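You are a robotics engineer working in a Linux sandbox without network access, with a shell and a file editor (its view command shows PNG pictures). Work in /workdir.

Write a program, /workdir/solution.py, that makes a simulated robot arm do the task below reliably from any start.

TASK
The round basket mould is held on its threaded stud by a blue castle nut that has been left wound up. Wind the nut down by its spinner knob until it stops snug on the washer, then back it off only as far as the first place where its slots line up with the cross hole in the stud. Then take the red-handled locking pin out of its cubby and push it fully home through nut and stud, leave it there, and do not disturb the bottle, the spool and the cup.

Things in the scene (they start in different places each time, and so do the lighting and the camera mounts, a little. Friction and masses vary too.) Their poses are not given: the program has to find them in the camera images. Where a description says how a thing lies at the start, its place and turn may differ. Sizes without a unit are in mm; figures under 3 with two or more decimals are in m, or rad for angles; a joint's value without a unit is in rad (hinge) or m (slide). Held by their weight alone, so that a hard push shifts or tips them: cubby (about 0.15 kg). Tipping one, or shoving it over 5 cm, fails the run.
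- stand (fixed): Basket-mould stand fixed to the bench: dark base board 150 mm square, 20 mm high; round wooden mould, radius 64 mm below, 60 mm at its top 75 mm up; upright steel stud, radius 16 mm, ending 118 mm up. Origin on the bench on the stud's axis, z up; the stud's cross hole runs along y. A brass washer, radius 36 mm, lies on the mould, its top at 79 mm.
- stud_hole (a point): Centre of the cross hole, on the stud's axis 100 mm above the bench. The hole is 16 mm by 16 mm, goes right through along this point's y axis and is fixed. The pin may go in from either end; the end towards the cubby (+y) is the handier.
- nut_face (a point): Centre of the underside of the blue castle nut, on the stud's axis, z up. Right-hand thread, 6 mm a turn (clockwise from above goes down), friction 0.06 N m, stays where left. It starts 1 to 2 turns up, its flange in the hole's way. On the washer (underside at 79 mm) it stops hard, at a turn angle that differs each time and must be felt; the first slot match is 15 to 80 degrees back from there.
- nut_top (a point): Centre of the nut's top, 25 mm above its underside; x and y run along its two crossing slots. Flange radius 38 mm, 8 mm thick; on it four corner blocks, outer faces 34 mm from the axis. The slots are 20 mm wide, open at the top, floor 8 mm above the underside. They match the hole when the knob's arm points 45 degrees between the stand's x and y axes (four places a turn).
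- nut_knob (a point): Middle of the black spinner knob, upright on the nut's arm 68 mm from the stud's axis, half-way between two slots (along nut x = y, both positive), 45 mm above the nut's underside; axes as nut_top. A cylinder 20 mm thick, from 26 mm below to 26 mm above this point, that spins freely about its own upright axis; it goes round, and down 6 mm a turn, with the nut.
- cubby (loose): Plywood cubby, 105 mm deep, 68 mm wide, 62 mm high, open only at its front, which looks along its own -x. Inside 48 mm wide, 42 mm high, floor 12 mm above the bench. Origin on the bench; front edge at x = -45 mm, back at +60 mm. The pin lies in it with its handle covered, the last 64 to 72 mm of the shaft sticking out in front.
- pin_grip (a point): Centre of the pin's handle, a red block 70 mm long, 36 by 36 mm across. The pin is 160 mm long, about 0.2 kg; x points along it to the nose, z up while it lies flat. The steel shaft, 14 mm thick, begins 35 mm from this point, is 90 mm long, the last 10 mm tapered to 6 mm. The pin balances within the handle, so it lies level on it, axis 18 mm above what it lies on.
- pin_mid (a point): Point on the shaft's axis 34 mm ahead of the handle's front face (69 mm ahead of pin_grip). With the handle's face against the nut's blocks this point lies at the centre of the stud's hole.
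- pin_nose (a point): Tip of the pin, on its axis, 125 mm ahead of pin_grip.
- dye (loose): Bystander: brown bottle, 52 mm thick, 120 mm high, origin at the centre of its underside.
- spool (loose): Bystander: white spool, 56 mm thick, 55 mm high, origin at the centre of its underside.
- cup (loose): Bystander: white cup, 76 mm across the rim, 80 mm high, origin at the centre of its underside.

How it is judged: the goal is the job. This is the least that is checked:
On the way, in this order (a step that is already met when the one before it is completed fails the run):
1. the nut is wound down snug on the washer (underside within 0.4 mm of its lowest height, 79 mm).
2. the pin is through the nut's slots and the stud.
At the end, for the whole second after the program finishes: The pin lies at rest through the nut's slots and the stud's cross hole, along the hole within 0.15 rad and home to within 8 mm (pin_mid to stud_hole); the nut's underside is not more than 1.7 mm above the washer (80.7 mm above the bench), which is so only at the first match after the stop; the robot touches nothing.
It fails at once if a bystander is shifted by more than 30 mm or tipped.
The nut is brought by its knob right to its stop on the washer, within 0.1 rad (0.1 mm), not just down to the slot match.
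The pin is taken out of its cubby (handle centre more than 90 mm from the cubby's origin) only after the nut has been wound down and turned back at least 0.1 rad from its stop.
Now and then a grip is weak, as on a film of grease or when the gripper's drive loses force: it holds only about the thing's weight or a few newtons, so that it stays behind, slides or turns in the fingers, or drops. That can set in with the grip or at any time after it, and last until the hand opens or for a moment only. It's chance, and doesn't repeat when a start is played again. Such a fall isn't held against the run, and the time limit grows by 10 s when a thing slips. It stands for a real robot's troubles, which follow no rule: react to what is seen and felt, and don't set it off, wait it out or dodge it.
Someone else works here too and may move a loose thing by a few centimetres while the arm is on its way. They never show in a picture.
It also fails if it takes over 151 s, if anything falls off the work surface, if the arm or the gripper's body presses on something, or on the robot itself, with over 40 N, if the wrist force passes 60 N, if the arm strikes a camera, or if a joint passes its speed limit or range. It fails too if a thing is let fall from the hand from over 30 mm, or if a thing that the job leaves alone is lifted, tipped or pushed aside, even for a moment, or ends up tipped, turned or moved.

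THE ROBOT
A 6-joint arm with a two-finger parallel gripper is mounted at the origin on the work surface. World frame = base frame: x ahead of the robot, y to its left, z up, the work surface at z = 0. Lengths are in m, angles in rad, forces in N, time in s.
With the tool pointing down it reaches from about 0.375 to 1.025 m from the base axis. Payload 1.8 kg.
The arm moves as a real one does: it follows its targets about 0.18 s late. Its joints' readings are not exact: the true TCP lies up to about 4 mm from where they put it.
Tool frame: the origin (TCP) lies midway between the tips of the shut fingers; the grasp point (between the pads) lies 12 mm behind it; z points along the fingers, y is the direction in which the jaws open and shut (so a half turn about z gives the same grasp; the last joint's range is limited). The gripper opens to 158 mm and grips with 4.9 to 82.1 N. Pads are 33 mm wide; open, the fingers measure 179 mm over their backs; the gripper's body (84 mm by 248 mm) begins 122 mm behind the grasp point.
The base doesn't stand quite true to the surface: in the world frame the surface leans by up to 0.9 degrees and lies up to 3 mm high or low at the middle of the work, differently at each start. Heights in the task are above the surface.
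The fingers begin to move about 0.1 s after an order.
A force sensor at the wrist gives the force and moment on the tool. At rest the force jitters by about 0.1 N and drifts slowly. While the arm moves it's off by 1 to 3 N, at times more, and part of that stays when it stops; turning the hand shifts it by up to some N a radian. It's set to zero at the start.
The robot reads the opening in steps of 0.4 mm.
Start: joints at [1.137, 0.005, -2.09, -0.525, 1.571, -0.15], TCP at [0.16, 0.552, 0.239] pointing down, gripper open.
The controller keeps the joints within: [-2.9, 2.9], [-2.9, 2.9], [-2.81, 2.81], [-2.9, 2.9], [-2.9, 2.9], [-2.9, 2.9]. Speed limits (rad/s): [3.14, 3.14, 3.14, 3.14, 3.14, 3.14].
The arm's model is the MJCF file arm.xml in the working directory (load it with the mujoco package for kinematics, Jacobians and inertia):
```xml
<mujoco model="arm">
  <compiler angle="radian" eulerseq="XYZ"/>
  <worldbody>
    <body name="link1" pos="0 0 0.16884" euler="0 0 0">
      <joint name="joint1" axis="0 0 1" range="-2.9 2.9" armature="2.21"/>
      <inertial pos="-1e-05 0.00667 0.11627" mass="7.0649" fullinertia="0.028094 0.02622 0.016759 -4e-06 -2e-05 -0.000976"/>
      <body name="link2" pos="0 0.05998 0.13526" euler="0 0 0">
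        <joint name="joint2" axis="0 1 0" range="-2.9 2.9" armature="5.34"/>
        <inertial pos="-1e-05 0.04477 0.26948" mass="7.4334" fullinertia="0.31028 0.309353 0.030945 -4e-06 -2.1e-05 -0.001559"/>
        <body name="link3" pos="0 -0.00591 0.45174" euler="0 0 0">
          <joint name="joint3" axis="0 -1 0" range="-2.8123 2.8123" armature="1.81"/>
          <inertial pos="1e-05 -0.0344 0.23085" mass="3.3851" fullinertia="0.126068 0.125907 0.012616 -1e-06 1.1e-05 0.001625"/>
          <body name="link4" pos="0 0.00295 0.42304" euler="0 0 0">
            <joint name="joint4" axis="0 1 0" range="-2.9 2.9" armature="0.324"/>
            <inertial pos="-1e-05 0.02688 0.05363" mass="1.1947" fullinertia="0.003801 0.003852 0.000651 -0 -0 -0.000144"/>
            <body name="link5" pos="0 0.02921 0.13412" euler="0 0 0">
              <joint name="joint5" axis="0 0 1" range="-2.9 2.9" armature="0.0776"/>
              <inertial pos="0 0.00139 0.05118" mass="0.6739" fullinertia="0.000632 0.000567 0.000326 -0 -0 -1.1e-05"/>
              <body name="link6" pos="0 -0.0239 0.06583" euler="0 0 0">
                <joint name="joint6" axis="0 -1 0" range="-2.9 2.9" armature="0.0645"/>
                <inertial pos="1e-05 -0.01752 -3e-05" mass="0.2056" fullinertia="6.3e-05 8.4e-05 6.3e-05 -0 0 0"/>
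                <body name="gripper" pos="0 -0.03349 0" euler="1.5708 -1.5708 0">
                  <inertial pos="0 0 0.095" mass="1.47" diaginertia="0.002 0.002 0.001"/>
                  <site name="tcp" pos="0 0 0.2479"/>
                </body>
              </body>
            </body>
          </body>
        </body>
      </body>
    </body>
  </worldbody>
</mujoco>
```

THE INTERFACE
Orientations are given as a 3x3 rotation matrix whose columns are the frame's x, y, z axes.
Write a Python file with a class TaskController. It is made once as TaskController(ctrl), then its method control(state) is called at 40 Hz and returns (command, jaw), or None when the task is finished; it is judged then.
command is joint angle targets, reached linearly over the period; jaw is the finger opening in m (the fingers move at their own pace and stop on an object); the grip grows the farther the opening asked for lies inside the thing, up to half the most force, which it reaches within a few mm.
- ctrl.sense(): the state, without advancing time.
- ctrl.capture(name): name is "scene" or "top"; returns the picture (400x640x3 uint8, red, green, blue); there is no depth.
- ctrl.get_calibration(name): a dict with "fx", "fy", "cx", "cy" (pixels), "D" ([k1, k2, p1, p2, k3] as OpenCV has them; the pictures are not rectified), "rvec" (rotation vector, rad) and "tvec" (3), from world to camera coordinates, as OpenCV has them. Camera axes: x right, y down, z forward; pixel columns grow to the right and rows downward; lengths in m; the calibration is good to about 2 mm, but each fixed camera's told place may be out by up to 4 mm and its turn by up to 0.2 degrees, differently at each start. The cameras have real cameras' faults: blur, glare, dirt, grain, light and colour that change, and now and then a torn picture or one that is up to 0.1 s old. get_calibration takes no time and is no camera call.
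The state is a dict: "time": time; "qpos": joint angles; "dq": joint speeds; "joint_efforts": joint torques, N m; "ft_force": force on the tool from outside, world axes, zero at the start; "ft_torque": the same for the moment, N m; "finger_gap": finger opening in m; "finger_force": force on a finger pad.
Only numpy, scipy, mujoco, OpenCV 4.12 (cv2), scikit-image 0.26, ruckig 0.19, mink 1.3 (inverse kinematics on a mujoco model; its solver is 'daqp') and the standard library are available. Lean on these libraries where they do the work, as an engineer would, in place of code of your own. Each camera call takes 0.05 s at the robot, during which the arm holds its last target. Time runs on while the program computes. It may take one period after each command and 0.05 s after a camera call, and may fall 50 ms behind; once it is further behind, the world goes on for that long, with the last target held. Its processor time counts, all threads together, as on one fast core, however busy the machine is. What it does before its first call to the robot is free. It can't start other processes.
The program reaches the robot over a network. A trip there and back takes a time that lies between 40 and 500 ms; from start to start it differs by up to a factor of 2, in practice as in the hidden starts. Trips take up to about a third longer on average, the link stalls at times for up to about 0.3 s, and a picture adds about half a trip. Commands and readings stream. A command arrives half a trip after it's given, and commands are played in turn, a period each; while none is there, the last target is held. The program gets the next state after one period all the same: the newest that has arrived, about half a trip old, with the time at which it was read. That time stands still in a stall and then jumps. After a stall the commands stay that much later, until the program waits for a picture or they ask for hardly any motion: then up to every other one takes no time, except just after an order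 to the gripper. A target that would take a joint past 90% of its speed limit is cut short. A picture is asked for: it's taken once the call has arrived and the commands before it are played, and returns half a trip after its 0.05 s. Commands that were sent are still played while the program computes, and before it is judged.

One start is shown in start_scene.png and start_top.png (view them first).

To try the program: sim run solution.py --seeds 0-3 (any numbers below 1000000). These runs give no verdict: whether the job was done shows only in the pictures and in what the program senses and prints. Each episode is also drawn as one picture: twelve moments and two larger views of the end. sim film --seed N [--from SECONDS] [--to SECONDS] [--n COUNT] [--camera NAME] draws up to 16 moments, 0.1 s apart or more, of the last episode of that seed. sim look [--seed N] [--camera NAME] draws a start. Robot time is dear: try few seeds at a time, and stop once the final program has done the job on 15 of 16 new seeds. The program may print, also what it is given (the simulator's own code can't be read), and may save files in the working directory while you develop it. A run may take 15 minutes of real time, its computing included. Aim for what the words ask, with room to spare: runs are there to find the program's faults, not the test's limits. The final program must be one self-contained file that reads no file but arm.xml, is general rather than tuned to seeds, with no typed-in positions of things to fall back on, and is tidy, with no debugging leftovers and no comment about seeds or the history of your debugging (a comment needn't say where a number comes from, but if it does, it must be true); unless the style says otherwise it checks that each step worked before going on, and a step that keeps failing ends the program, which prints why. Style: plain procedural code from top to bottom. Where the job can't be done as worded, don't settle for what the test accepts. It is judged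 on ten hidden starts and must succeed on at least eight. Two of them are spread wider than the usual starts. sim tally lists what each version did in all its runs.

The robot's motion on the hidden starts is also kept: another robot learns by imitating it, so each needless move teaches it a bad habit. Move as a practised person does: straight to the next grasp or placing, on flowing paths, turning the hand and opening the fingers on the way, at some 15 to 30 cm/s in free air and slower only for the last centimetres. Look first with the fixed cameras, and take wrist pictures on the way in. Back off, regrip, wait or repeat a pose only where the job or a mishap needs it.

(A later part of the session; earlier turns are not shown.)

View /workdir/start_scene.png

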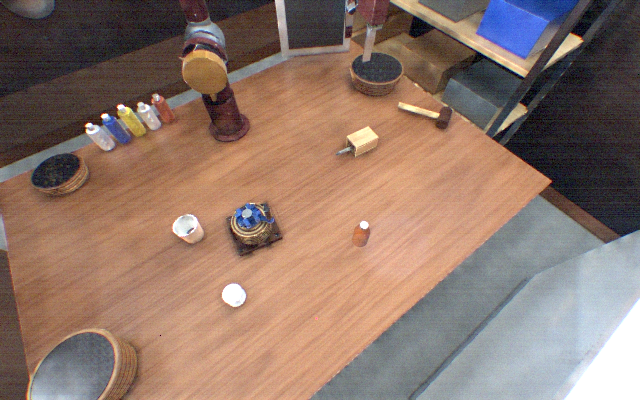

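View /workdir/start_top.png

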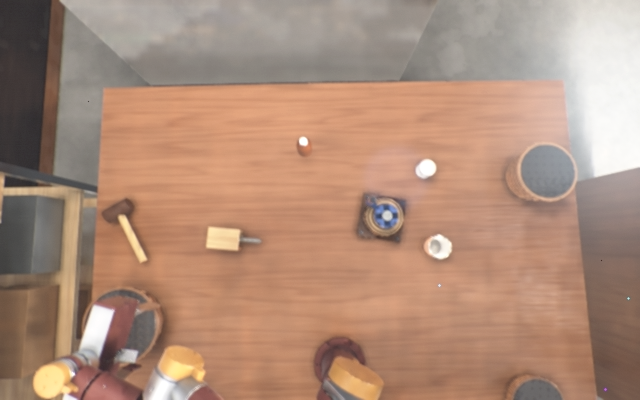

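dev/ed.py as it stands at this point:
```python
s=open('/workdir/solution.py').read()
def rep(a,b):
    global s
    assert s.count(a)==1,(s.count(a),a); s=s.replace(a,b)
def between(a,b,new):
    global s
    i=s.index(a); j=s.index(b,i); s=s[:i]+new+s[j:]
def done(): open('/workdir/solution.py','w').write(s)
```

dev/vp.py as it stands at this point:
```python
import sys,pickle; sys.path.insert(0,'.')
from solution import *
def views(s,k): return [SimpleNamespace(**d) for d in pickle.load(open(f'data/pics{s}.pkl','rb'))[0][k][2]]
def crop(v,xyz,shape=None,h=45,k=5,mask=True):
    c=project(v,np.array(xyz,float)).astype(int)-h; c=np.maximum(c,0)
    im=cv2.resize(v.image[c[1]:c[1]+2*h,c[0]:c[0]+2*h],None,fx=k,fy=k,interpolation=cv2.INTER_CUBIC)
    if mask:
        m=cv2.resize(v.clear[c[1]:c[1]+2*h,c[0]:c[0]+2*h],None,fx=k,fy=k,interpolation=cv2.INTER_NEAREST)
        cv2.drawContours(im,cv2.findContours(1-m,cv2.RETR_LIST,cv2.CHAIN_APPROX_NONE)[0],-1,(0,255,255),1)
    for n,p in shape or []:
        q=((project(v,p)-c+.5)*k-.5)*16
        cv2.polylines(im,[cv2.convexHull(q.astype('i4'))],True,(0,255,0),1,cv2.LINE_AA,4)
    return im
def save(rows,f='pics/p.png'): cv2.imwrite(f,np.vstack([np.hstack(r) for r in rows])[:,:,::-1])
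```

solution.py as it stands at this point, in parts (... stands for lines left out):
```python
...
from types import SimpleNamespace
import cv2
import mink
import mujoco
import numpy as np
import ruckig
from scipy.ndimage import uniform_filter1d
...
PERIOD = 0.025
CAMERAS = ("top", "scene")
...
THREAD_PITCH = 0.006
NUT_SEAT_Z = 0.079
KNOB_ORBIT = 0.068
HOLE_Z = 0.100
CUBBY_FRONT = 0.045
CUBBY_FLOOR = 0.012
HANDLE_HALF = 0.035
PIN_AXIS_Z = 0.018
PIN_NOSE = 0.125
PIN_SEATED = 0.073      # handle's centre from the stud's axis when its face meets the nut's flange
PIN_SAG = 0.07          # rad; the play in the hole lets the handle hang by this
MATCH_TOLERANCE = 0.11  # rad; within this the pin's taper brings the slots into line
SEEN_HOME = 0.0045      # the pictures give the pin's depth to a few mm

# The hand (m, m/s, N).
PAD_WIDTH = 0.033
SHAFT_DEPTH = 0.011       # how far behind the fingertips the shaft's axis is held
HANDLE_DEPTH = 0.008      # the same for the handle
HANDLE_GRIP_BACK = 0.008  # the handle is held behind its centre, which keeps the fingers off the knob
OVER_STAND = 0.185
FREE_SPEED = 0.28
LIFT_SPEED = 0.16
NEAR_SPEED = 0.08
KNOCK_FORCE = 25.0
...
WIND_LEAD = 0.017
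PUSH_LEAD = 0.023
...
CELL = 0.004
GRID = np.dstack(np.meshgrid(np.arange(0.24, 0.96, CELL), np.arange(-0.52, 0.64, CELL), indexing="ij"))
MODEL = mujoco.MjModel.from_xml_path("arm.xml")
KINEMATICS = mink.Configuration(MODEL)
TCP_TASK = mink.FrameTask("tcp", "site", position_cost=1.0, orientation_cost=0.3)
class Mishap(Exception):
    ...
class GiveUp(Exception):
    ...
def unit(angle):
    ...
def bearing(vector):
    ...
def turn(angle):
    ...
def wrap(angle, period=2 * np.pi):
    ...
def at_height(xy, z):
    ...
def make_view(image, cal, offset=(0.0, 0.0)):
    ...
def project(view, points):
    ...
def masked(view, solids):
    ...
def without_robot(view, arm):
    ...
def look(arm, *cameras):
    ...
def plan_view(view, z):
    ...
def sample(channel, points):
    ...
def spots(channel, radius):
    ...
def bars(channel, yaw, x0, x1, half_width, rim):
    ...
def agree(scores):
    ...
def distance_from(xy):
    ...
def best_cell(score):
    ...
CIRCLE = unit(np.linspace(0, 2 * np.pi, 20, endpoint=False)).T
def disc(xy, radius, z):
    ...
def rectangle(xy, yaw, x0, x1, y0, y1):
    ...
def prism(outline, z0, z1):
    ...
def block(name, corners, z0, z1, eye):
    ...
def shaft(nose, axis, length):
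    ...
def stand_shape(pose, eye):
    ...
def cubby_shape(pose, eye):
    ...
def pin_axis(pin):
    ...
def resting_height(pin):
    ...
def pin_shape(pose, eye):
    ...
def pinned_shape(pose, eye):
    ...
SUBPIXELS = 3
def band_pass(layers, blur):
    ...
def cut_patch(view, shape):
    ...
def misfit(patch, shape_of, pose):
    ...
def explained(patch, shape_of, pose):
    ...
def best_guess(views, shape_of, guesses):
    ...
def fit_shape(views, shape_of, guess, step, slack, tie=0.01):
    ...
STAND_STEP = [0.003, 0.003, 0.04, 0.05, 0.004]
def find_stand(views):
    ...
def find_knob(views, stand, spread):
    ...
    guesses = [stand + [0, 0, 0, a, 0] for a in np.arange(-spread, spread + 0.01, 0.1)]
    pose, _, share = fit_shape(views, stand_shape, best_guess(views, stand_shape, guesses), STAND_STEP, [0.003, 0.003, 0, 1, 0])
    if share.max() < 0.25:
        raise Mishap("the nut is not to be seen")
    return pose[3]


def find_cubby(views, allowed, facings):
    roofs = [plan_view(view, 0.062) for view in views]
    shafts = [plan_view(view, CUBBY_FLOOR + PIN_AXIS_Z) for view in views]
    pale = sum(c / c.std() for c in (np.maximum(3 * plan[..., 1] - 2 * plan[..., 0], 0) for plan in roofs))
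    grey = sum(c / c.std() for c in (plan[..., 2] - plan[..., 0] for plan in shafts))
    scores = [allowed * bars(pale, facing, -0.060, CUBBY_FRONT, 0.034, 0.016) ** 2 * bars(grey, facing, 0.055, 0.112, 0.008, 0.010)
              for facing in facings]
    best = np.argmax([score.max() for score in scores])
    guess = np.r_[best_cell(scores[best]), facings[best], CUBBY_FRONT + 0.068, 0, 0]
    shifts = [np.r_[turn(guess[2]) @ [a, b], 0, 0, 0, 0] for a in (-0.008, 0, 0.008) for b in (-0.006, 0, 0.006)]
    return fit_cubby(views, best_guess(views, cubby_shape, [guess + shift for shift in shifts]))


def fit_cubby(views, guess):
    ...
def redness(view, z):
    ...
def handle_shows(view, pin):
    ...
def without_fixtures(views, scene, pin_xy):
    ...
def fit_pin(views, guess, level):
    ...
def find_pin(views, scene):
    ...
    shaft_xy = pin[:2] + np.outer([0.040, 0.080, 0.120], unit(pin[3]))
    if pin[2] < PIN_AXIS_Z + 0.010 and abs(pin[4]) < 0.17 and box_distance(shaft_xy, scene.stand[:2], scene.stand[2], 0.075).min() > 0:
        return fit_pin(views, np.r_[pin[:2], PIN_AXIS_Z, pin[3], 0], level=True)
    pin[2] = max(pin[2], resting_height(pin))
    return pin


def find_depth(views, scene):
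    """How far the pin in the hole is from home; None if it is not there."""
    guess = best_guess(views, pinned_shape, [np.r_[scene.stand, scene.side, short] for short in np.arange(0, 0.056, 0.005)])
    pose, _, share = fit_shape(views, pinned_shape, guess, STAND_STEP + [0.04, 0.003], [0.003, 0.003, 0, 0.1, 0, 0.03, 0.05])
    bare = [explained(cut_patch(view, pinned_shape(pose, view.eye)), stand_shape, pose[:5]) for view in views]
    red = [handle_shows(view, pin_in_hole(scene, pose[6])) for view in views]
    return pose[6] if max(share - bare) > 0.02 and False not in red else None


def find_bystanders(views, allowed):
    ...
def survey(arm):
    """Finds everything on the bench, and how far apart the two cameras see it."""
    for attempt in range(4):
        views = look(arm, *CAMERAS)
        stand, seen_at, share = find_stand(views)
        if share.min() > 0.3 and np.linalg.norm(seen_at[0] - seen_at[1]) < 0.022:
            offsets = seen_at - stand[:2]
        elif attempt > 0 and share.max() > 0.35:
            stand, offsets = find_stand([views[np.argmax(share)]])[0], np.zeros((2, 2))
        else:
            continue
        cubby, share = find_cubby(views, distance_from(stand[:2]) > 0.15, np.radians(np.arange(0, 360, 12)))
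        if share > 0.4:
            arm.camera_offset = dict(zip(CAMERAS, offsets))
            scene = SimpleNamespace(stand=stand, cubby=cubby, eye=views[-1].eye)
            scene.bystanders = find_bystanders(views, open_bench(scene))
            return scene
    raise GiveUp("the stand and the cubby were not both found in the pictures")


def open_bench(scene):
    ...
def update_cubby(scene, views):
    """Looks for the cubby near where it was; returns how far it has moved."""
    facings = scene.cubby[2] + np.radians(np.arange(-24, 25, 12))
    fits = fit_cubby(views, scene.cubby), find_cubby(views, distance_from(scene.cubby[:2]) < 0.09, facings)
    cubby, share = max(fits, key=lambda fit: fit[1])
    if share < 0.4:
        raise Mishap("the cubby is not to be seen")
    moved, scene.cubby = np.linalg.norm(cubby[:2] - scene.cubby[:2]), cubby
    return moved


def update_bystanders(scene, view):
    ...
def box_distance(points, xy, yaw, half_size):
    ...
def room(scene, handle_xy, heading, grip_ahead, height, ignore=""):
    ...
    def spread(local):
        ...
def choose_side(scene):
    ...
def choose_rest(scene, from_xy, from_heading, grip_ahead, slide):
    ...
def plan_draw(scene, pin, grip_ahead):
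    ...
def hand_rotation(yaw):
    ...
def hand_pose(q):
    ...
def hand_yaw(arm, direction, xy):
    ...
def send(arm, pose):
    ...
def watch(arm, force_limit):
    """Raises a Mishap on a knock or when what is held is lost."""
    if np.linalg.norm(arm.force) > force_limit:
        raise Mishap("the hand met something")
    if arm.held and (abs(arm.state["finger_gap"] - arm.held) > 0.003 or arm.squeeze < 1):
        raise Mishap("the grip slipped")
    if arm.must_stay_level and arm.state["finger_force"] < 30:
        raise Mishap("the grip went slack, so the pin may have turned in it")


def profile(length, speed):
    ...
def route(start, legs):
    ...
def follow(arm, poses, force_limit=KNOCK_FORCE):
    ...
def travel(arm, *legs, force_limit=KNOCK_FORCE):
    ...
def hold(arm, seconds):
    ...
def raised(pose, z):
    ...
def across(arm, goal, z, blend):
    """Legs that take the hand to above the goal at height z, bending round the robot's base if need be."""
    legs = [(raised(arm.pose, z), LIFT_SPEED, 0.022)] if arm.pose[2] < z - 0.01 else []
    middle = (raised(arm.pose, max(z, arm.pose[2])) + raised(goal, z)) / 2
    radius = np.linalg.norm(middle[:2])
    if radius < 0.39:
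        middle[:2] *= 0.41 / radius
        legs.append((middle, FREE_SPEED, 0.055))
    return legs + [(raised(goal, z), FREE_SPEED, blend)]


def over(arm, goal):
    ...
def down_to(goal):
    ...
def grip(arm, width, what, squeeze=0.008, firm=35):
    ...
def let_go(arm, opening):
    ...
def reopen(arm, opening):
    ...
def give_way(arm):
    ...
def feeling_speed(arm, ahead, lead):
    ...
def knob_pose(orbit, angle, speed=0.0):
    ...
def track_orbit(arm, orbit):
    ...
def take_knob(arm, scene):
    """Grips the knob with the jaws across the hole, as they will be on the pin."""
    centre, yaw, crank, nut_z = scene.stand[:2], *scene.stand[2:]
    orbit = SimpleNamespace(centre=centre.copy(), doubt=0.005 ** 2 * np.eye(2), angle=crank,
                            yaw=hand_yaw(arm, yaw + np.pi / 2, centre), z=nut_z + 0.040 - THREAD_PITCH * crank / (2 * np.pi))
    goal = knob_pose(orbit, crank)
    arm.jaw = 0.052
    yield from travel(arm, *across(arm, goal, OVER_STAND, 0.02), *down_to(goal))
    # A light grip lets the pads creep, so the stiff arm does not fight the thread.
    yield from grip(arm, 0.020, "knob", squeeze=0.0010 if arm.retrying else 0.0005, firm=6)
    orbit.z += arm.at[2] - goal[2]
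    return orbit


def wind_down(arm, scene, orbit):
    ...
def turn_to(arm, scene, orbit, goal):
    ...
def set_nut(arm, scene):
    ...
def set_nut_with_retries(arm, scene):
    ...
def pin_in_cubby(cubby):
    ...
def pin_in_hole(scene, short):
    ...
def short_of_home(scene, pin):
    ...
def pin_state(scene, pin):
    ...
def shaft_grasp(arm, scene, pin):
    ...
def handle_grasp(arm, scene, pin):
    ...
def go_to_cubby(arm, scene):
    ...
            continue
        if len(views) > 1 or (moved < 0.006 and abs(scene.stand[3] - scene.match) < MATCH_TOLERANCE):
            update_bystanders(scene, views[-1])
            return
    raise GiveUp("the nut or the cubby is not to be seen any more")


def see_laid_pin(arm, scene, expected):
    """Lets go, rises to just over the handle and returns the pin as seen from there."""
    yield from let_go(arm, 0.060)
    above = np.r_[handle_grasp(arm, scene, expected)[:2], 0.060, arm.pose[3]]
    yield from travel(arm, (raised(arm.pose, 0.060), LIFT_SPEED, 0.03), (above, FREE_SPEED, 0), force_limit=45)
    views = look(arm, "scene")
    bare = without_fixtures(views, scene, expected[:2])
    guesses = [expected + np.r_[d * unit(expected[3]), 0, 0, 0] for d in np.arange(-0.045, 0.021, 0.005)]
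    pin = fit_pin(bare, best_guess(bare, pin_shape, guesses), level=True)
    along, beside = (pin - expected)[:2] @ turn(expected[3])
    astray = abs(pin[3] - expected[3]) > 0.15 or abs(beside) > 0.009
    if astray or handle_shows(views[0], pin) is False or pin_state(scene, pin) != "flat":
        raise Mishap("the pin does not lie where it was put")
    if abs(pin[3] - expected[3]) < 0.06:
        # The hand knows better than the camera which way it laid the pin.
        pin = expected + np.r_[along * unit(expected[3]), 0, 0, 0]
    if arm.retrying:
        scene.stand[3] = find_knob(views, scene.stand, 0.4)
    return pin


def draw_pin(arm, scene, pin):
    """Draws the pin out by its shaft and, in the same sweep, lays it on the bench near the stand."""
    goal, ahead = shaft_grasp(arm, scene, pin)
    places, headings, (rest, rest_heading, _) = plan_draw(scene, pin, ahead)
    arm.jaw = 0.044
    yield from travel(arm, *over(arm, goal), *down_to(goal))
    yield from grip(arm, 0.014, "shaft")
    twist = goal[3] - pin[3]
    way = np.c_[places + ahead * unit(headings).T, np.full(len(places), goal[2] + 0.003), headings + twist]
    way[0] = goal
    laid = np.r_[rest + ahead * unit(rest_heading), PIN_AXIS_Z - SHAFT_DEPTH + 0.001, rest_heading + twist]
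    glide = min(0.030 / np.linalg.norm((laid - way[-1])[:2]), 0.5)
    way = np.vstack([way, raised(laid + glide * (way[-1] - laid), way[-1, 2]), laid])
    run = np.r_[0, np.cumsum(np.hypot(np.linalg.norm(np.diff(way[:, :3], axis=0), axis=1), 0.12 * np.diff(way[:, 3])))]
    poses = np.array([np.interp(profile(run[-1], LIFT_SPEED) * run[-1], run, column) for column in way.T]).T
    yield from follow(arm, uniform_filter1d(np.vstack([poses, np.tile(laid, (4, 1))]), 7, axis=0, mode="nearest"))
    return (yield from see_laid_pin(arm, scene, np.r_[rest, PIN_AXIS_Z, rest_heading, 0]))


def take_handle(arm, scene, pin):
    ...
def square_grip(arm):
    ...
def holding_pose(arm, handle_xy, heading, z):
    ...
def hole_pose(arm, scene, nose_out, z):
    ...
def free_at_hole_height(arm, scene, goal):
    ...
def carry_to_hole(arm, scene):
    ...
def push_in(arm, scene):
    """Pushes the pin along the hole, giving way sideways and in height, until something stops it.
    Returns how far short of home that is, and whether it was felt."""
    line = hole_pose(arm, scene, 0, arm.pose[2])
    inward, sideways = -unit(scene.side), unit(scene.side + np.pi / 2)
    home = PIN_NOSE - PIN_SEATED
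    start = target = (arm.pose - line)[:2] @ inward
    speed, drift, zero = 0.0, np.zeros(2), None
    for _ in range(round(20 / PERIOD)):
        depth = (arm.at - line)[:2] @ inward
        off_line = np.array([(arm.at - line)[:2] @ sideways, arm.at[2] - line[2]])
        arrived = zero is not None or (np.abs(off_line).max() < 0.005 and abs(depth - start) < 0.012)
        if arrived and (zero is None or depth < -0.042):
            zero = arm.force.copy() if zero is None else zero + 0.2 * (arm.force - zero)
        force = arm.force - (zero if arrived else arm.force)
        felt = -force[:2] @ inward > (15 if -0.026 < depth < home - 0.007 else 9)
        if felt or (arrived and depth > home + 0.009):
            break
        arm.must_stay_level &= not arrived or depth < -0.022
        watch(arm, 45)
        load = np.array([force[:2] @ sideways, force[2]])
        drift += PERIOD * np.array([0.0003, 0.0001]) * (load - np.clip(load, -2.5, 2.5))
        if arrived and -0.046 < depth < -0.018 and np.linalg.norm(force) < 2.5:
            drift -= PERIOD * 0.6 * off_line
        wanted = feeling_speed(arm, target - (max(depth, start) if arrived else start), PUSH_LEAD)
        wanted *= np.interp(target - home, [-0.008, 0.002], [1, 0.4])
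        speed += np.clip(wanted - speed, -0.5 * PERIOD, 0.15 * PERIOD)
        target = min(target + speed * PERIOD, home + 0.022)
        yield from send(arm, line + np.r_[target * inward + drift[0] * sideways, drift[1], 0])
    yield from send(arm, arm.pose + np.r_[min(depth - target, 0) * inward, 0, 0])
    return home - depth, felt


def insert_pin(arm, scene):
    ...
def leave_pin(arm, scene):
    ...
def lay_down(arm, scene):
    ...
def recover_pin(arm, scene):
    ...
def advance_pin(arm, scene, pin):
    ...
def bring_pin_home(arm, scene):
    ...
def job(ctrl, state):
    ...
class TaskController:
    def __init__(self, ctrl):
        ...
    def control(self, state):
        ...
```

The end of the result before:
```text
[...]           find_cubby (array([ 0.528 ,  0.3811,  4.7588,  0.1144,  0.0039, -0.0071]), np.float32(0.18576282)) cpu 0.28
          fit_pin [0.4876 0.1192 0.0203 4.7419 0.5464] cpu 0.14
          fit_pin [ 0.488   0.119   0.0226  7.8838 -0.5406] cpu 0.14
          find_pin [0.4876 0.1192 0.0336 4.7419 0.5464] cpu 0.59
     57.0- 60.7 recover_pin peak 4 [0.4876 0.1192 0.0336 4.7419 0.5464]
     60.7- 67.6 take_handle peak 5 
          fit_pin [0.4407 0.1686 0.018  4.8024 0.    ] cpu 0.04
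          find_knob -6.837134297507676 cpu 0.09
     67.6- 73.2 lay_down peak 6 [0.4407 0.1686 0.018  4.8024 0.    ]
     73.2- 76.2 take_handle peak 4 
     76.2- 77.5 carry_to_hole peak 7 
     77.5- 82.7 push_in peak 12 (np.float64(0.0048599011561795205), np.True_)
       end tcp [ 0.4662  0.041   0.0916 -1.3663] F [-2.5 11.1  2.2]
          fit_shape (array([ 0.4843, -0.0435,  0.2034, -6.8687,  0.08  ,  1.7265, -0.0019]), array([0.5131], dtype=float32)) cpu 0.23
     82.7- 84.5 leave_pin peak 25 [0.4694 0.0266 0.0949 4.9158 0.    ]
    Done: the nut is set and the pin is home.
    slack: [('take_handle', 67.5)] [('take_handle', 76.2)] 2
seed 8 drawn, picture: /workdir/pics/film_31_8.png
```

```bash
cd /workdir; python - <<'E'
import sys; sys.path.insert(0,'dev')
from ed import *
rep("arm.held) > 0.003 or","arm.held) > 0.004 or")
rep('''    if radius < 0.39:
        middle[:2] *= 0.41 / radius
        legs.append((middle, FREE_SPEED, 0.055))''','''    if radius < 0.38 and np.linalg.norm((goal - arm.pose)[:2]) > 0.3:
        middle[:2] *= 0.40 / radius
        legs.append((middle, FREE_SPEED, 0.08))''')
rep('''    if share < 0.4:
        raise Mishap("the cubby is not to be seen")
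    moved, scene.cubby = np.linalg.norm(cubby[:2] - scene.cubby[:2]), cubby
''','''    moved = np.linalg.norm(cubby[:2] - scene.cubby[:2])
    if share < (0.2 if moved < 0.006 else 0.4):
        raise Mishap("the cubby is not to be seen")
    scene.cubby = cubby
''')
rep("z=nut_z + 0.040 - THREAD","z=nut_z + KNOB_GRIP_Z - THREAD")
rep("PAD_WIDTH = 0.033\n","PAD_WIDTH = 0.033\nKNOB_GRIP_Z = 0.040       # fingertips above the nut's underside\n")
rep('''            arm.camera_offset = dict(zip(CAMERAS, offsets))
''','''            arm.camera_offset = dict(zip(CAMERAS, offsets))
            stand[4] = np.clip(stand[4], NUT_SEAT_Z + THREAD_PITCH, NUT_SEAT_Z + 2 * THREAD_PITCH)
''')
between("def see_laid_pin(","def draw_pin(",'''def see_laid_pin(arm, scene, expected):
    """Lets go, rises to just over the handle and returns the pin as seen from there."""
    yield from let_go(arm, 0.060)
    above = np.r_[handle_grasp(arm, scene, expected)[:2], 0.060, arm.pose[3]]
    yield from travel(arm, (raised(arm.pose, 0.060), LIFT_SPEED, 0.03), (above, FREE_SPEED, 0), force_limit=45)
    for _ in range(2):
        views = look(arm, "scene")
        pin = find_laid_pin(views, scene, expected)
        if pin is not None and pin_state(scene, pin) == "flat":
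            if arm.retrying:
                scene.stand[3] = find_knob(views, scene.stand, 0.4)
            return pin
    raise Mishap("the pin does not lie where it was put")


''')
rep('''def find_depth(''','''def find_laid_pin(views, scene, expected):
    """The pin near where the hand has laid it; None if it is not there. It may have slid along its axis in the grip."""
    bare = without_fixtures(views, scene, expected[:2])
    guesses = [expected + np.r_[d * unit(expected[3]), 0, 0, 0] for d in np.arange(-0.045, 0.021, 0.005)]
    pin = fit_pin(bare, best_guess(bare, pin_shape, guesses), level=True)
    along, beside = (pin - expected)[:2] @ turn(expected[3])
    skew = abs(pin[3] - expected[3])
    if skew > 0.15 or abs(beside) > 0.009 or handle_shows(views[0], pin) is False:
        return None
    # Within a small skew the hand knows the pin's line better than the camera does.
    return pin if skew > 0.06 else expected + np.r_[along * unit(expected[3]), 0, 0, 0]


def find_depth(''')
between("        felt = -force[:2] @ inward >","        arm.must_stay_level &=",'''        pushes.append((depth, -force[:2] @ inward))
        rise = pushes[-1][1] - next((push for at, push in reversed(pushes) if at < depth - 0.003), 0)
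        felt = rise > (15 if -0.026 < depth < 0 else 8)
        if felt or pushes[-1][1] > 22 or (arrived and depth > home + 0.009):
            break
''')
rep("speed, drift, zero = 0.0, np.zeros(2), None","speed, drift, zero, pushes = 0.0, np.zeros(2), None, []")
rep("and whether it was felt.","and whether it was a hard stop.")
done()
E
python - <<'E'
import sys; sys.path.insert(0,'dev')
from vp import *
for s in (0,1,2,3,4,'6a',8,9,11):
    P,E=pickle.load(open(f'data/pics{s}.pkl','rb'))
    sc=SimpleNamespace(stand=[e for e in E if e[0]=='set'][0][1],cubby=[e for e in E if e[0]=='find_cubby'][0][2][0])
    sc.bystanders=find_bystanders(views(s,0),open_bench(sc)); b0=[b[0] for b in sc.bystanders]
    o=[]
    for k in (1,-1):
        update_bystanders(sc,views(s,k)[-1]); o.append([round(float(np.linalg.norm(a-b[0])),3) for a,b in zip(b0,sc.bystanders)])
    print(s,o)
E
sed -n '/^# -* moving the arm/,$p' solution.py; awk 'length>125' solution.py | wc -l; wc -l solution.py
```

```text
0 [[0.0, 0.0, 0.0], [0.0, 0.0, 0.0]]
1 [[0.0, 0.0, 0.0], [0.0, 0.0, 0.0]]
2 [[0.0, 0.0, 0.0], [0.0, 0.0, 0.0]]
3 [[0.0, 0.0, 0.0], [0.0, 0.0, 0.0]]
4 [[0.0, 0.0, 0.0], [0.0, 0.0, 0.0]]
6a [[0.0, 0.0, 0.0], [0.0, 0.0, 0.0]]
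8 [[0.0, 0.0, 0.0], [0.0, 0.0, 0.0]]
9 [[0.0, 0.0, 0.0], [0.0, 0.0, 0.0]]
11 [[0.0, 0.0, 0.0], [0.0, 0.0, 0.0]]
# ---------------------------------------------------------------- moving the arm

def hand_rotation(yaw):
    c, s = np.cos(yaw), np.sin(yaw)
    return np.array([[c, s, 0], [s, -c, 0], [0, 0, -1.0]])


def hand_pose(q):
    KINEMATICS.update(q)
    tcp = KINEMATICS.data.site("tcp")
    return np.r_[tcp.xpos, bearing(tcp.xmat[[0, 3]])]


def hand_yaw(arm, direction, xy):
    """Of the two yaws that give the same grasp, the nearer one that keeps the last joint well in range."""
    nearest = arm.pose[3] + wrap(direction - arm.pose[3], np.pi)
    twist = nearest - bearing(xy)
    return nearest if abs(twist) < 2.3 else nearest - np.sign(twist) * np.pi


def send(arm, pose):
    """One control period: commands the pose and takes in the next state."""
    arm.pose = np.array(pose, float)
    KINEMATICS.update(arm.q)
    TCP_TASK.set_target(mink.SE3.from_rotation_and_translation(mink.SO3.from_matrix(hand_rotation(pose[3])), arm.pose[:3]))
    for _ in range(2):
        KINEMATICS.integrate_inplace(mink.solve_ik(KINEMATICS, [TCP_TASK], 1.0, "daqp", damping=1e-6, limits=[]), 1.0)
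    arm.q = np.clip(KINEMATICS.q, MODEL.jnt_range[:, 0] + 0.03, MODEL.jnt_range[:, 1] - 0.03)
    arm.state = yield arm.q, arm.jaw
    arm.at = hand_pose(arm.state["qpos"])
    arm.force += 0.5 * (arm.state["ft_force"] - arm.force)
    arm.squeeze += 0.4 * (arm.state["finger_force"] - arm.squeeze)


def watch(arm, force_limit):
    """Raises a Mishap on a knock or when what is held is lost."""
    if np.linalg.norm(arm.force) > force_limit:
        raise Mishap("the hand met something")
    if arm.held and (abs(arm.state["finger_gap"] - arm.held) > 0.004 or arm.squeeze < 1):
        raise Mishap("the grip slipped")
    if arm.must_stay_level and arm.state["finger_force"] < 30:
        raise Mishap("the grip went slack, so the pin may have turned in it")


def profile(length, speed):
    """Shares of a smooth move of this length, one for each period."""
    if length < 1e-5:
        return np.ones(1)
    move, trajectory = ruckig.InputParameter(1), ruckig.Trajectory(1)
    move.target_position, move.max_velocity, move.max_acceleration, move.max_jerk = [length], [speed], [0.7], [4.0]
    ruckig.Ruckig(1).calculate(move, trajectory)
    times = np.arange(1, int(trajectory.duration / PERIOD) + 2) * PERIOD
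    return np.array([trajectory.at_time(min(t, trajectory.duration))[0][0] for t in times]) / length


def route(start, legs):
    """Poses along legs of (pose, speed, blend). A leg sets in when the one before has `blend` left to go."""
    steps, begin, here = np.zeros((2000, 4)), 0, np.array(start)
    for pose, speed, blend in legs:
        change = pose - here
        length = max(np.linalg.norm(change[:3]), 0.18 * abs(change[3]))
        shares = profile(length, speed)
        steps[begin:begin + len(shares)] += np.outer(np.diff(shares, prepend=0), change)
        begin, here = begin + np.argmax((1 - shares) * length <= blend + 1e-9), np.array(pose)
    return start + np.cumsum(steps[:np.flatnonzero(np.r_[1, steps[1:].any(1)])[-1] + 1], axis=0)


def follow(arm, poses, force_limit=KNOCK_FORCE):
    for pose in poses:
        yield from send(arm, pose)
        watch(arm, force_limit)


def travel(arm, *legs, force_limit=KNOCK_FORCE):
    yield from follow(arm, route(arm.pose, legs), force_limit)


def hold(arm, seconds):
    for _ in range(round(seconds / PERIOD)):
        yield from send(arm, arm.pose)


def raised(pose, z):
    return np.r_[pose[:2], z, pose[3]]


def across(arm, goal, z, blend):
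    """Legs that take the hand to above the goal at height z, bending round the robot's base if need be."""
    legs = [(raised(arm.pose, z), LIFT_SPEED, 0.022)] if arm.pose[2] < z - 0.01 else []
    middle = (raised(arm.pose, max(z, arm.pose[2])) + raised(goal, z)) / 2
    radius = np.linalg.norm(middle[:2])
    if radius < 0.38 and np.linalg.norm((goal - arm.pose)[:2]) > 0.3:
        middle[:2] *= 0.40 / radius
        legs.append((middle, FREE_SPEED, 0.08))
    return legs + [(raised(goal, z), FREE_SPEED, blend)]


def over(arm, goal):
    """Legs to above a grasp: at the present height if it is close by, else over everything on the bench."""
    near = np.linalg.norm((goal - arm.pose)[:2]) < (0.12 if arm.pose[2] > 0.135 else 0.06) and arm.pose[2] > goal[2] + 0.035
    return across(arm, goal, arm.pose[2] if near else OVER_STAND, 0.03 if arm.pose[2] > 0.135 or not near else 0.01)


def down_to(goal):
    return [(raised(goal, goal[2] + 0.022), 0.20, 0.012), (goal, NEAR_SPEED, 0)]


def grip(arm, width, what, squeeze=0.008, firm=35):
    """Closes on a thing, once more if the grip is slack. The time the fingers take to report is a
    measure of the feedback's delay."""
    yield from hold(arm, 0.1)
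    for _ in range(3):
        arm.jaw, closed = width - squeeze, 0
        for tick in range(round(3 / PERIOD)):
            yield from follow(arm, [arm.pose], 40)
            gap = arm.state["finger_gap"]
            if gap < width - 0.004:
                raise Mishap(f"the fingers missed the {what}")
            closed += gap < width * 1.15
            if closed > 1 and arm.state["finger_force"] > firm:
                arm.held, arm.delay = gap, np.clip(tick * PERIOD, 0.5, 0.9)
                return
            if closed > 12:
                break
        if not closed:
            break
        yield from reopen(arm, width + 0.016)
    raise Mishap(f"no firm grip on the {what}")


def let_go(arm, opening):
    arm.jaw, arm.held, arm.must_stay_level = opening, None, False
    yield from hold(arm, 0.2)


def reopen(arm, opening):
    """Lets go for a new grip at the same place, and waits until the fingers report it."""
    yield from let_go(arm, opening)
    for _ in range(round(2 / PERIOD)):
        if arm.state["finger_gap"] > opening - 0.006:
            return
        yield from send(arm, arm.pose)


def give_way(arm):
    """After a mishap: takes the target back to the hand if it presses on something, and lets the reports catch up."""
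    arm.held, arm.must_stay_level = None, False
    for _ in range(2):
        if np.linalg.norm(arm.force) > 12:
            yield from send(arm, np.r_[arm.at[:3] + 0.0001 * arm.force, arm.pose[3]])
        yield from hold(arm, arm.delay)
        if np.linalg.norm(arm.force) < 12:
            return


def feeling_speed(arm, ahead, lead):
    """Speed of a target that is `ahead` of the reported position and is to stay within `lead` of it.
    It creeps on a little beyond that, which frees a joint that sticks."""
    return 0.85 * lead / arm.delay * np.interp(ahead / lead, [0.85, 1.0, 1.2, 1.3], [1, 0.5, 0.5, 0])


# ---------------------------------------------------------------- the nut

def knob_pose(orbit, angle, speed=0.0):
    """Hand pose that holds the knob with its arm at this angle; wider at speed, as the lagging arm cuts the curve."""
    return np.r_[orbit.centre + (KNOB_ORBIT + 0.08 * speed ** 2) * unit(angle), orbit.z + THREAD_PITCH * angle / (2 * np.pi), orbit.yaw]


def track_orbit(arm, orbit):
    """Kalman update of the circle that the knob makes the hand follow; returns the knob's angle.
    The knob may creep along the pads, but not across them."""
    radial = arm.at[:2] - orbit.centre
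    error = np.linalg.norm(radial) - KNOB_ORBIT
    radial /= np.linalg.norm(radial)
    orbit.doubt += 0.00005 ** 2 * np.outer(unit(orbit.yaw), unit(orbit.yaw))
    gain = orbit.doubt @ radial / (radial @ orbit.doubt @ radial + 0.003 ** 2)
    orbit.centre += gain * error
    orbit.doubt -= np.outer(gain, radial @ orbit.doubt)
    orbit.angle += wrap(bearing(arm.at[:2] - orbit.centre) - orbit.angle)
    return orbit.angle


def take_knob(arm, scene):
    """Grips the knob with the jaws across the hole, as they will be on the pin."""
    centre, yaw, crank, nut_z = scene.stand[:2], *scene.stand[2:]
    orbit = SimpleNamespace(centre=centre.copy(), doubt=0.005 ** 2 * np.eye(2), angle=crank,
                            yaw=hand_yaw(arm, yaw + np.pi / 2, centre), z=nut_z + KNOB_GRIP_Z - THREAD_PITCH * crank / (2 * np.pi))
    goal = knob_pose(orbit, crank)
    arm.jaw = 0.052
    yield from travel(arm, *across(arm, goal, OVER_STAND, 0.02), *down_to(goal))
    # A light grip lets the pads creep, so the stiff arm does not fight the thread.
    yield from grip(arm, 0.020, "knob", squeeze=0.0010 if arm.retrying else 0.0005, firm=6)
    orbit.z += arm.at[2] - goal[2]
    return orbit


def wind_down(arm, scene, orbit):
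    """Cranks clockwise until the stop is felt and returns its angle; briskly as far as the stop cannot come."""
    target, safe, speed, usual = orbit.angle, scene.safe_angle, 0.0, 1.0
    for _ in range(round(70 / PERIOD)):
        angle = scene.stand[3] = track_orbit(arm, orbit)
        drag = arm.force[:2] @ unit(angle + np.pi / 2)
        if drag > (10 if angle < safe + 0.3 else 25):
            return angle
        watch(arm, 50)
        if angle < safe - 2.5 * np.pi:
            break
        usual += 0.6 * PERIOD * (drag - usual)
        wanted = feeling_speed(arm, (min(angle, safe) - target) * KNOB_ORBIT, WIND_LEAD)
        if angle < safe:
            wanted *= drag - usual < 2.5
            orbit.z += PERIOD * 0.00006 * arm.force[2]
        wanted = min(0.11, np.sqrt(wanted ** 2 + 0.2 * max(target - safe, 0) * KNOB_ORBIT))
        speed = min(wanted, speed + 0.12 * PERIOD)
        target -= speed * PERIOD / KNOB_ORBIT
        yield from send(arm, knob_pose(orbit, target, speed))
    raise GiveUp("no stop was felt in winding the nut down")


def turn_to(arm, scene, orbit, goal):
    """Brings the knob's arm to the goal angle. The last correction goes by the knob's place across
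    the jaws, which a slip along the pads cannot falsify."""
    start = orbit.angle
    trim = 0.02 * np.sign(goal - start)
    for share in profile(abs(goal - start) * KNOB_ORBIT, NEAR_SPEED):
        yield from follow(arm, [knob_pose(orbit, start + share * (goal + trim - start))], 58)
    jaws, still = unit(orbit.yaw + np.pi / 2), 0
    for tick in range(round(6 / PERIOD)):
        before = arm.at
        yield from follow(arm, [knob_pose(orbit, goal + trim)], 58)
        error = (knob_pose(orbit, goal) - arm.at)[:2] @ jaws / (KNOB_ORBIT * unit(goal + np.pi / 2) @ jaws)
        scene.stand[3] = orbit.angle = goal - np.clip(error, -0.5, 0.5)
        still = still + 1 if np.linalg.norm((arm.at - before)[:2]) < 0.0002 else 0
        if abs(error) < 0.04 and still > 1:
            return
        if still > 3 and tick * PERIOD > arm.delay:
            trim += 1.2 * PERIOD * np.clip(error, -0.06, 0.06)
    raise Mishap("the nut did not come to the slot match")


def set_nut(arm, scene):
    """Winds the nut to its stop, unless that has been felt already, and turns it back to the first match."""
    orbit = yield from take_knob(arm, scene)
    if scene.match is None:
        stop = yield from wind_down(arm, scene, orbit)
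        if stop > scene.safe_angle + 0.3:
            raise Mishap("the nut stuck on its way down")
        scene.match = stop + 0.12 + (scene.stand[2] + np.pi / 4 - stop - 0.12) % (np.pi / 2)
        scene.stand[4] = NUT_SEAT_Z + THREAD_PITCH * (scene.match - stop) / (2 * np.pi)
        # The circle gives the stud's place across the jaws better than the cameras do.
        jaws = unit(orbit.yaw + np.pi / 2)
        correction = jaws * (jaws @ (orbit.centre - scene.stand[:2]))
        scene.stand[:2] += correction
        scene.cubby[:2] += correction
        scene.bystanders = [(xy + correction, radius, top) for xy, radius, top in scene.bystanders]
        arm.camera_offset = {name: offset - correction for name, offset in arm.camera_offset.items()}
    yield from turn_to(arm, scene, orbit, scene.match)
    yield from let_go(arm, 0.044)


def set_nut_with_retries(arm, scene):
    for _ in range(5):
        try:
            yield from set_nut(arm, scene)
            return
        except Mishap as mishap:
            print(f"At the nut: {mishap}; trying again.")
            arm.retrying = True
        yield from give_way(arm)
        yield from let_go(arm, 0.052)
        beside = np.r_[scene.stand[:2] + 0.11 * unit(scene.stand[2] + np.pi / 2), OVER_STAND, arm.pose[3]]
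        yield from travel(arm, *across(arm, beside, OVER_STAND, 0), force_limit=58)
        scene.stand[3] = find_knob(look(arm, *CAMERAS), scene.stand, 1.2)
    raise GiveUp("the nut could not be wound down and brought to the slot match")


# ---------------------------------------------------------------- the pin

def pin_in_cubby(cubby):
    heading = cubby[2] + cubby[5]
    return np.r_[cubby[:2] + turn(cubby[2]) @ cubby[3:5] - PIN_NOSE * unit(heading), CUBBY_FLOOR + PIN_AXIS_Z, heading, 0]


def pin_in_hole(scene, short):
    return np.r_[scene.stand[:2] + (PIN_SEATED + short) * unit(scene.side), HOLE_Z - PIN_SEATED * PIN_SAG, scene.side + np.pi, 0]


def short_of_home(scene, pin):
    return (pin[:2] - scene.stand[:2]) @ unit(scene.side) - PIN_SEATED


def pin_state(scene, pin):
    """One of "covered", "flat", "askew", "in hole" and "home"."""
    end = pin[:2] - HANDLE_HALF * pin_axis(pin)[:2]
    depth, beside = (end - scene.cubby[:2]) @ turn(scene.cubby[2])
    if -0.070 < depth < CUBBY_FRONT + 0.002 and abs(beside) < 0.028 and pin[2] < 0.050:
        return "covered"
    ahead, beside = (scene.stand[:2] - pin[:2]) @ turn(pin[3])
    if pin[2] > 0.075 and 0 < ahead < PIN_NOSE + 0.006 and abs(beside) < 0.012 and abs(wrap(pin[3] - scene.side - np.pi)) < 0.2:
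        return "home" if scene.felt_home and short_of_home(scene, pin) < SEEN_HOME else "in hole"
    return "flat" if pin[2] < PIN_AXIS_Z + 0.006 and pin[4] == 0 else "askew"


def shaft_grasp(arm, scene, pin):
    """Hand pose on the bare shaft, near the cubby's front, and how far ahead of the handle's centre that is."""
    front = CUBBY_FRONT - (pin[:2] - scene.cubby[:2]) @ unit(scene.cubby[2])
    ahead = max(front + 0.028, HANDLE_HALF + 0.026)
    point = pin[:3] + ahead * pin_axis(pin)
    return np.r_[point[:2], max(point[2] - SHAFT_DEPTH, 0.007), hand_yaw(arm, pin[3], point[:2])], ahead


def handle_grasp(arm, scene, pin):
    """Hand pose on the handle; higher if a finger would come down on the stand."""
    point = pin[:3] - HANDLE_GRIP_BACK * pin_axis(pin)
    fingers = rectangle(point[:2], pin[3], -0.017, 0.017, -0.042, 0.042)
    z = point[2] - HANDLE_DEPTH
    if box_distance(fingers, scene.stand[:2], scene.stand[2], 0.075).min() < 0.003:
        z = max(z, 0.026)
    if np.linalg.norm(fingers - scene.stand[:2], axis=1).min() < 0.062:
        z = max(z, 0.081)
    return np.r_[point[:2], z, hand_yaw(arm, pin[3], point[:2])]


def go_to_cubby(arm, scene):
    """Brings the hand near the pin's shaft, just out of the scene camera's way. A picture from there shows whether
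    the slots are in line and whether anything has been moved; if it shows a surprise, both cameras look again."""
    goal, _ = shaft_grasp(arm, scene, pin_in_cubby(scene.cubby))
    jaws = unit(goal[3] + np.pi / 2)
    goal[:2] -= 0.050 * jaws * np.sign(jaws @ (scene.eye[:2] - goal[:2]))
    yield from travel(arm, *across(arm, goal, OVER_STAND - 0.010, 0.06), (raised(goal, 0.140), FREE_SPEED, 0))
    for cameras in (("scene",), CAMERAS, CAMERAS):
        views = look(arm, *cameras)
        try:
            scene.stand[3] = find_knob(views, scene.stand, 0.3)
            moved = update_cubby(scene, views)
        except Mishap:
            continue
        if len(views) > 1 or (moved < 0.006 and abs(scene.stand[3] - scene.match) < MATCH_TOLERANCE):
            update_bystanders(scene, views[-1])
            return
    raise GiveUp("the nut or the cubby is not to be seen any more")


def see_laid_pin(arm, scene, expected):
    """Lets go, rises to just over the handle and returns the pin as seen from there."""
    yield from let_go(arm, 0.060)
    above = np.r_[handle_grasp(arm, scene, expected)[:2], 0.060, arm.pose[3]]
    yield from travel(arm, (raised(arm.pose, 0.060), LIFT_SPEED, 0.03), (above, FREE_SPEED, 0), force_limit=45)
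    for _ in range(2):
        views = look(arm, "scene")
        pin = find_laid_pin(views, scene, expected)
        if pin is not None and pin_state(scene, pin) == "flat":
            if arm.retrying:
                scene.stand[3] = find_knob(views, scene.stand, 0.4)
            return pin
    raise Mishap("the pin does not lie where it was put")


def draw_pin(arm, scene, pin):
    """Draws the pin out by its shaft and, in the same sweep, lays it on the bench near the stand."""
    goal, ahead = shaft_grasp(arm, scene, pin)
    places, headings, (rest, rest_heading, _) = plan_draw(scene, pin, ahead)
    arm.jaw = 0.044
    yield from travel(arm, *over(arm, goal), *down_to(goal))
    yield from grip(arm, 0.014, "shaft")
    twist = goal[3] - pin[3]
    way = np.c_[places + ahead * unit(headings).T, np.full(len(places), goal[2] + 0.003), headings + twist]
    way[0] = goal
    laid = np.r_[rest + ahead * unit(rest_heading), PIN_AXIS_Z - SHAFT_DEPTH + 0.001, rest_heading + twist]
    glide = min(0.030 / np.linalg.norm((laid - way[-1])[:2]), 0.5)
    way = np.vstack([way, raised(laid + glide * (way[-1] - laid), way[-1, 2]), laid])
    run = np.r_[0, np.cumsum(np.hypot(np.linalg.norm(np.diff(way[:, :3], axis=0), axis=1), 0.12 * np.diff(way[:, 3])))]
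    poses = np.array([np.interp(profile(run[-1], LIFT_SPEED) * run[-1], run, column) for column in way.T]).T
    yield from follow(arm, uniform_filter1d(np.vstack([poses, np.tile(laid, (4, 1))]), 7, axis=0, mode="nearest"))
    return (yield from see_laid_pin(arm, scene, np.r_[rest, PIN_AXIS_Z, rest_heading, 0]))


def take_handle(arm, scene, pin):
    goal = handle_grasp(arm, scene, pin)
    arm.jaw = 0.062 if pin[2] < 0.075 else 0.054
    yield from travel(arm, *over(arm, goal), *down_to(goal))
    yield from grip(arm, 0.036, "handle")
    arm.pin_twist, arm.pin_rest_z = goal[3] - pin[3], goal[2] - pin[2] + resting_height(pin)


def square_grip(arm):
    """The handle can lock askew between the pads, which shows as a wider gap; turns the hand until it is square."""
    way, last = 1, np.inf
    for _ in range(4):
        skew = (arm.held - 0.036) / PAD_WIDTH
        if skew < 0.012:
            return
        way, last = (-way if skew > last else way), skew
        yield from reopen(arm, 0.052)
        yield from travel(arm, (arm.pose + [0, 0, 0, way * skew], NEAR_SPEED, 0))
        yield from grip(arm, 0.036, "handle")


def holding_pose(arm, handle_xy, heading, z):
    """Hand pose that puts the pin, held by its handle, at this place."""
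    xy = handle_xy - HANDLE_GRIP_BACK * unit(heading)
    return np.r_[xy, z, bearing(xy) + wrap(heading + arm.pin_twist - bearing(xy))]


def hole_pose(arm, scene, nose_out, z):
    """Hand pose with the pin in line with the hole and its nose `nose_out` from the stud's axis."""
    return holding_pose(arm, scene.stand[:2] + (nose_out + PIN_NOSE) * unit(scene.side), scene.side + np.pi, z)


def free_at_hole_height(arm, scene, goal):
    poses = np.linspace(arm.pose, goal, 16)
    headings = poses[:, 3] - arm.pin_twist
    return room(scene, poses[:, :2] + HANDLE_GRIP_BACK * unit(headings).T, headings, -HANDLE_GRIP_BACK, HOLE_Z).min() > 0.010


def carry_to_hole(arm, scene):
    """Lifts the pin by the hole's height above the bench that it lay on, and brings its nose before the slot."""
    goal = hole_pose(arm, scene, 0.050, arm.at[2] + HOLE_Z - PIN_AXIS_Z)
    arm.must_stay_level = True
    if free_at_hole_height(arm, scene, goal):
        yield from travel(arm, (raised(arm.pose, goal[2]), LIFT_SPEED, 0.018), (goal, FREE_SPEED, 0))
    else:
        yield from travel(arm, *across(arm, goal, OVER_STAND, 0.008), *down_to(goal))


def push_in(arm, scene):
    """Pushes the pin along the hole, giving way sideways and in height, until something stops it.
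    Returns how far short of home that is, and whether it was a hard stop."""
    line = hole_pose(arm, scene, 0, arm.pose[2])
    inward, sideways = -unit(scene.side), unit(scene.side + np.pi / 2)
    home = PIN_NOSE - PIN_SEATED
    start = target = (arm.pose - line)[:2] @ inward
    speed, drift, zero, pushes = 0.0, np.zeros(2), None, []
    for _ in range(round(20 / PERIOD)):
        depth = (arm.at - line)[:2] @ inward
        off_line = np.array([(arm.at - line)[:2] @ sideways, arm.at[2] - line[2]])
        arrived = zero is not None or (np.abs(off_line).max() < 0.005 and abs(depth - start) < 0.012)
        if arrived and (zero is None or depth < -0.042):
            zero = arm.force.copy() if zero is None else zero + 0.2 * (arm.force - zero)
        force = arm.force - (zero if arrived else arm.force)
        pushes.append((depth, -force[:2] @ inward))
        rise = pushes[-1][1] - next((push for at, push in reversed(pushes) if at < depth - 0.003), 0)
        felt = rise > (15 if -0.026 < depth < 0 else 8)
        if felt or pushes[-1][1] > 22 or (arrived and depth > home + 0.009):
            break
        arm.must_stay_level &= not arrived or depth < -0.022
        watch(arm, 45)
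        load = np.array([force[:2] @ sideways, force[2]])
        drift += PERIOD * np.array([0.0003, 0.0001]) * (load - np.clip(load, -2.5, 2.5))
        if arrived and -0.046 < depth < -0.018 and np.linalg.norm(force) < 2.5:
            drift -= PERIOD * 0.6 * off_line
        wanted = feeling_speed(arm, target - (max(depth, start) if arrived else start), PUSH_LEAD)
        wanted *= np.interp(target - home, [-0.008, 0.002], [1, 0.4])
        speed += np.clip(wanted - speed, -0.5 * PERIOD, 0.15 * PERIOD)
        target = min(target + speed * PERIOD, home + 0.022)
        yield from send(arm, line + np.r_[target * inward + drift[0] * sideways, drift[1], 0])
    yield from send(arm, arm.pose + np.r_[min(depth - target, 0) * inward, 0, 0])
    return home - depth, felt


def insert_pin(arm, scene):
    """Pushes the pin through the stud; if the nose misses the hole, tries a little higher and a little lower."""
    z = arm.pose[2]
    for retry in (0.005, -0.004, None):
        short, felt = yield from push_in(arm, scene)
        scene.felt_home = felt and short < 0.015
        if short < 0.032:
            return
        if retry is None or short > 0.079:
            raise Mishap("the pin does not go into the hole")
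        print("The nose missed the hole; trying at another height.")
        yield from travel(arm, (hole_pose(arm, scene, 0.028, arm.pose[2]), NEAR_SPEED, 0.003),
                          (hole_pose(arm, scene, 0.028, z + retry), NEAR_SPEED, 0), force_limit=58)
        yield from hold(arm, arm.delay)


def leave_pin(arm, scene):
    """Lets go, rises, and returns the pin as seen in the hole."""
    yield from hold(arm, 0.4)
    yield from let_go(arm, 0.054)
    clear = raised(arm.pose, OVER_STAND)
    yield from travel(arm, (clear, 0.12, 0.04), (clear + np.r_[0.02 * unit(scene.side), 0, 0], FREE_SPEED, 0), force_limit=58)
    short = find_depth(look(arm, "scene"), scene)
    if short is None or short > SEEN_HOME:
        short = find_depth(look(arm, *CAMERAS), scene)
    if short is None:
        raise Mishap("the pin is not seen in the hole")
    return pin_in_hole(scene, short)


def lay_down(arm, scene):
    """Lays the pin, held by its handle, on a free place. Should its nose hang down, the bench levels it;
    backing away while that presses lets the nose slide."""
    heading = arm.pose[3] - arm.pin_twist
    xy = arm.pose[:2] + HANDLE_GRIP_BACK * unit(heading)
    goal = raised(arm.pose, max(arm.pin_rest_z, 0.002) + 0.007)
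    arm.held = None
    if room(scene, xy, np.array(heading), -HANDLE_GRIP_BACK, PIN_AXIS_Z) < 0.006:
        xy, heading, _ = choose_rest(scene, xy, heading, -HANDLE_GRIP_BACK, slide=False)
        goal = holding_pose(arm, xy, heading, goal[2])
        direct = arm.pose[2] > HOLE_Z - 0.030 and free_at_hole_height(arm, scene, goal)
        yield from travel(arm, *across(arm, goal, max(arm.pose[2], HOLE_Z - HANDLE_DEPTH) if direct else OVER_STAND, 0), force_limit=45)
    back, zero = np.zeros(4), arm.force[2]
    for pose in route(arm.pose, [(raised(goal, min(arm.pose[2], 0.130)), LIFT_SPEED, 0.01), (goal, 0.05, 0)]):
        if arm.force[2] - zero > 8 and np.linalg.norm(back) < 0.015:
            back[:2] -= 0.03 * PERIOD * unit(heading)
        yield from follow(arm, [pose + back], 45)
    yield from hold(arm, 0.1)
    return (yield from see_laid_pin(arm, scene, np.r_[xy + back[:2], PIN_AXIS_Z, heading, 0]))


def recover_pin(arm, scene):
    """After a mishap: lays the pin down if it is still in the hand, or else makes way for the cameras and finds it."""
    yield from give_way(arm)
    if arm.jaw < 0.036 and 0.034 < arm.state["finger_gap"] < 0.042:
        beside, nose_out = (arm.at[:2] - scene.stand[:2]) @ turn(scene.side - np.pi / 2) - [0, PIN_NOSE + HANDLE_GRIP_BACK]
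        at_hole = abs(beside) < 0.015 and abs(arm.at[2] - HOLE_Z) < 0.025 and nose_out < 0.075
        if at_hole and -0.020 < nose_out < 0.045:
            yield from travel(arm, (hole_pose(arm, scene, 0.080, arm.pose[2]), NEAR_SPEED, 0), force_limit=58)
        if not at_hole or nose_out > -0.020:
            return (yield from lay_down(arm, scene))
    yield from let_go(arm, max(arm.state["finger_gap"] + 0.016, 0.044) if arm.jaw < 0.040 else arm.jaw)
    aside = np.r_[0.43 * unit(bearing(scene.stand) - 0.4), 0.24, arm.pose[3]]
    aside[3] = bearing(aside) + np.clip(aside[3] - bearing(aside), -2.3, 2.3)
    yield from travel(arm, *across(arm, aside, aside[2], 0), force_limit=58)
    views = look(arm, *CAMERAS)
    short = find_depth(views, scene)
    if short is not None:
        return pin_in_hole(scene, short)
    scene.stand[3] = find_knob(views, scene.stand, 0.4)
    update_cubby(scene, views)
    pin = find_pin(views, scene)
    return pin_in_cubby(scene.cubby) if pin is None else pin


def advance_pin(arm, scene, pin):
    """Takes the pin one stage further, and returns it as seen afterwards."""
    state = pin_state(scene, pin)
    if state == "askew":
        yield from take_handle(arm, scene, pin)
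        return (yield from lay_down(arm, scene))
    if state != "in hole" and abs(scene.stand[3] - scene.match) > MATCH_TOLERANCE:
        print("The slots are not in line; turning the nut again.")
        yield from set_nut_with_retries(arm, scene)
    if state == "covered":
        return (yield from draw_pin(arm, scene, pin))
    yield from take_handle(arm, scene, pin)
    if state == "flat":
        yield from square_grip(arm)
        yield from carry_to_hole(arm, scene)
    yield from insert_pin(arm, scene)
    return (yield from leave_pin(arm, scene))


def bring_pin_home(arm, scene):
    pin, mishaps = pin_in_cubby(scene.cubby), 0
    for _ in range(16):
        try:
            pin = yield from recover_pin(arm, scene) if pin is None else advance_pin(arm, scene, pin)
            if pin_state(scene, pin) == "home":
                return
        except Mishap as mishap:
            pin, mishaps, arm.retrying = None, mishaps + 1, True
            if mishaps > 6:
                raise GiveUp(f"the pin keeps going wrong, last because {mishap}")
            print(f"With the pin: {mishap}; trying again.")
    raise GiveUp("the pin could not be brought home")


# ---------------------------------------------------------------- the job

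def job(ctrl, state):
    pose = hand_pose(state["qpos"])
    arm = SimpleNamespace(ctrl=ctrl, state=state, q=np.array(state["qpos"]), pose=pose, at=pose, force=np.zeros(3), squeeze=0.0,
                          jaw=state["finger_gap"], held=None, must_stay_level=False, pin_twist=0.0, pin_rest_z=0.0, delay=0.9,
                          retrying=False, camera_offset={name: np.zeros(2) for name in CAMERAS})
    try:
        scene = survey(arm)
        # The nut starts at least one turn above its stop.
        scene.safe_angle, scene.match = scene.stand[3] - 2 * np.pi + 0.05, None
        yield from set_nut_with_retries(arm, scene)
        yield from go_to_cubby(arm, scene)
        scene.side, scene.felt_home = choose_side(scene), False
        yield from bring_pin_home(arm, scene)
        print("Done: the nut is set and the pin is home.")
    except (GiveUp, Mishap) as reason:
        print(f"Stopped: {reason}.")


class TaskController:
    def __init__(self, ctrl):
        self.ctrl, self.steps = ctrl, None

    def control(self, state):
        if self.steps is None:
            self.steps = job(self.ctrl, state)
            return next(self.steps, None)
        try:
            return self.steps.send(state)
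        except StopIteration:
            return None
20
1243 solution.py
```

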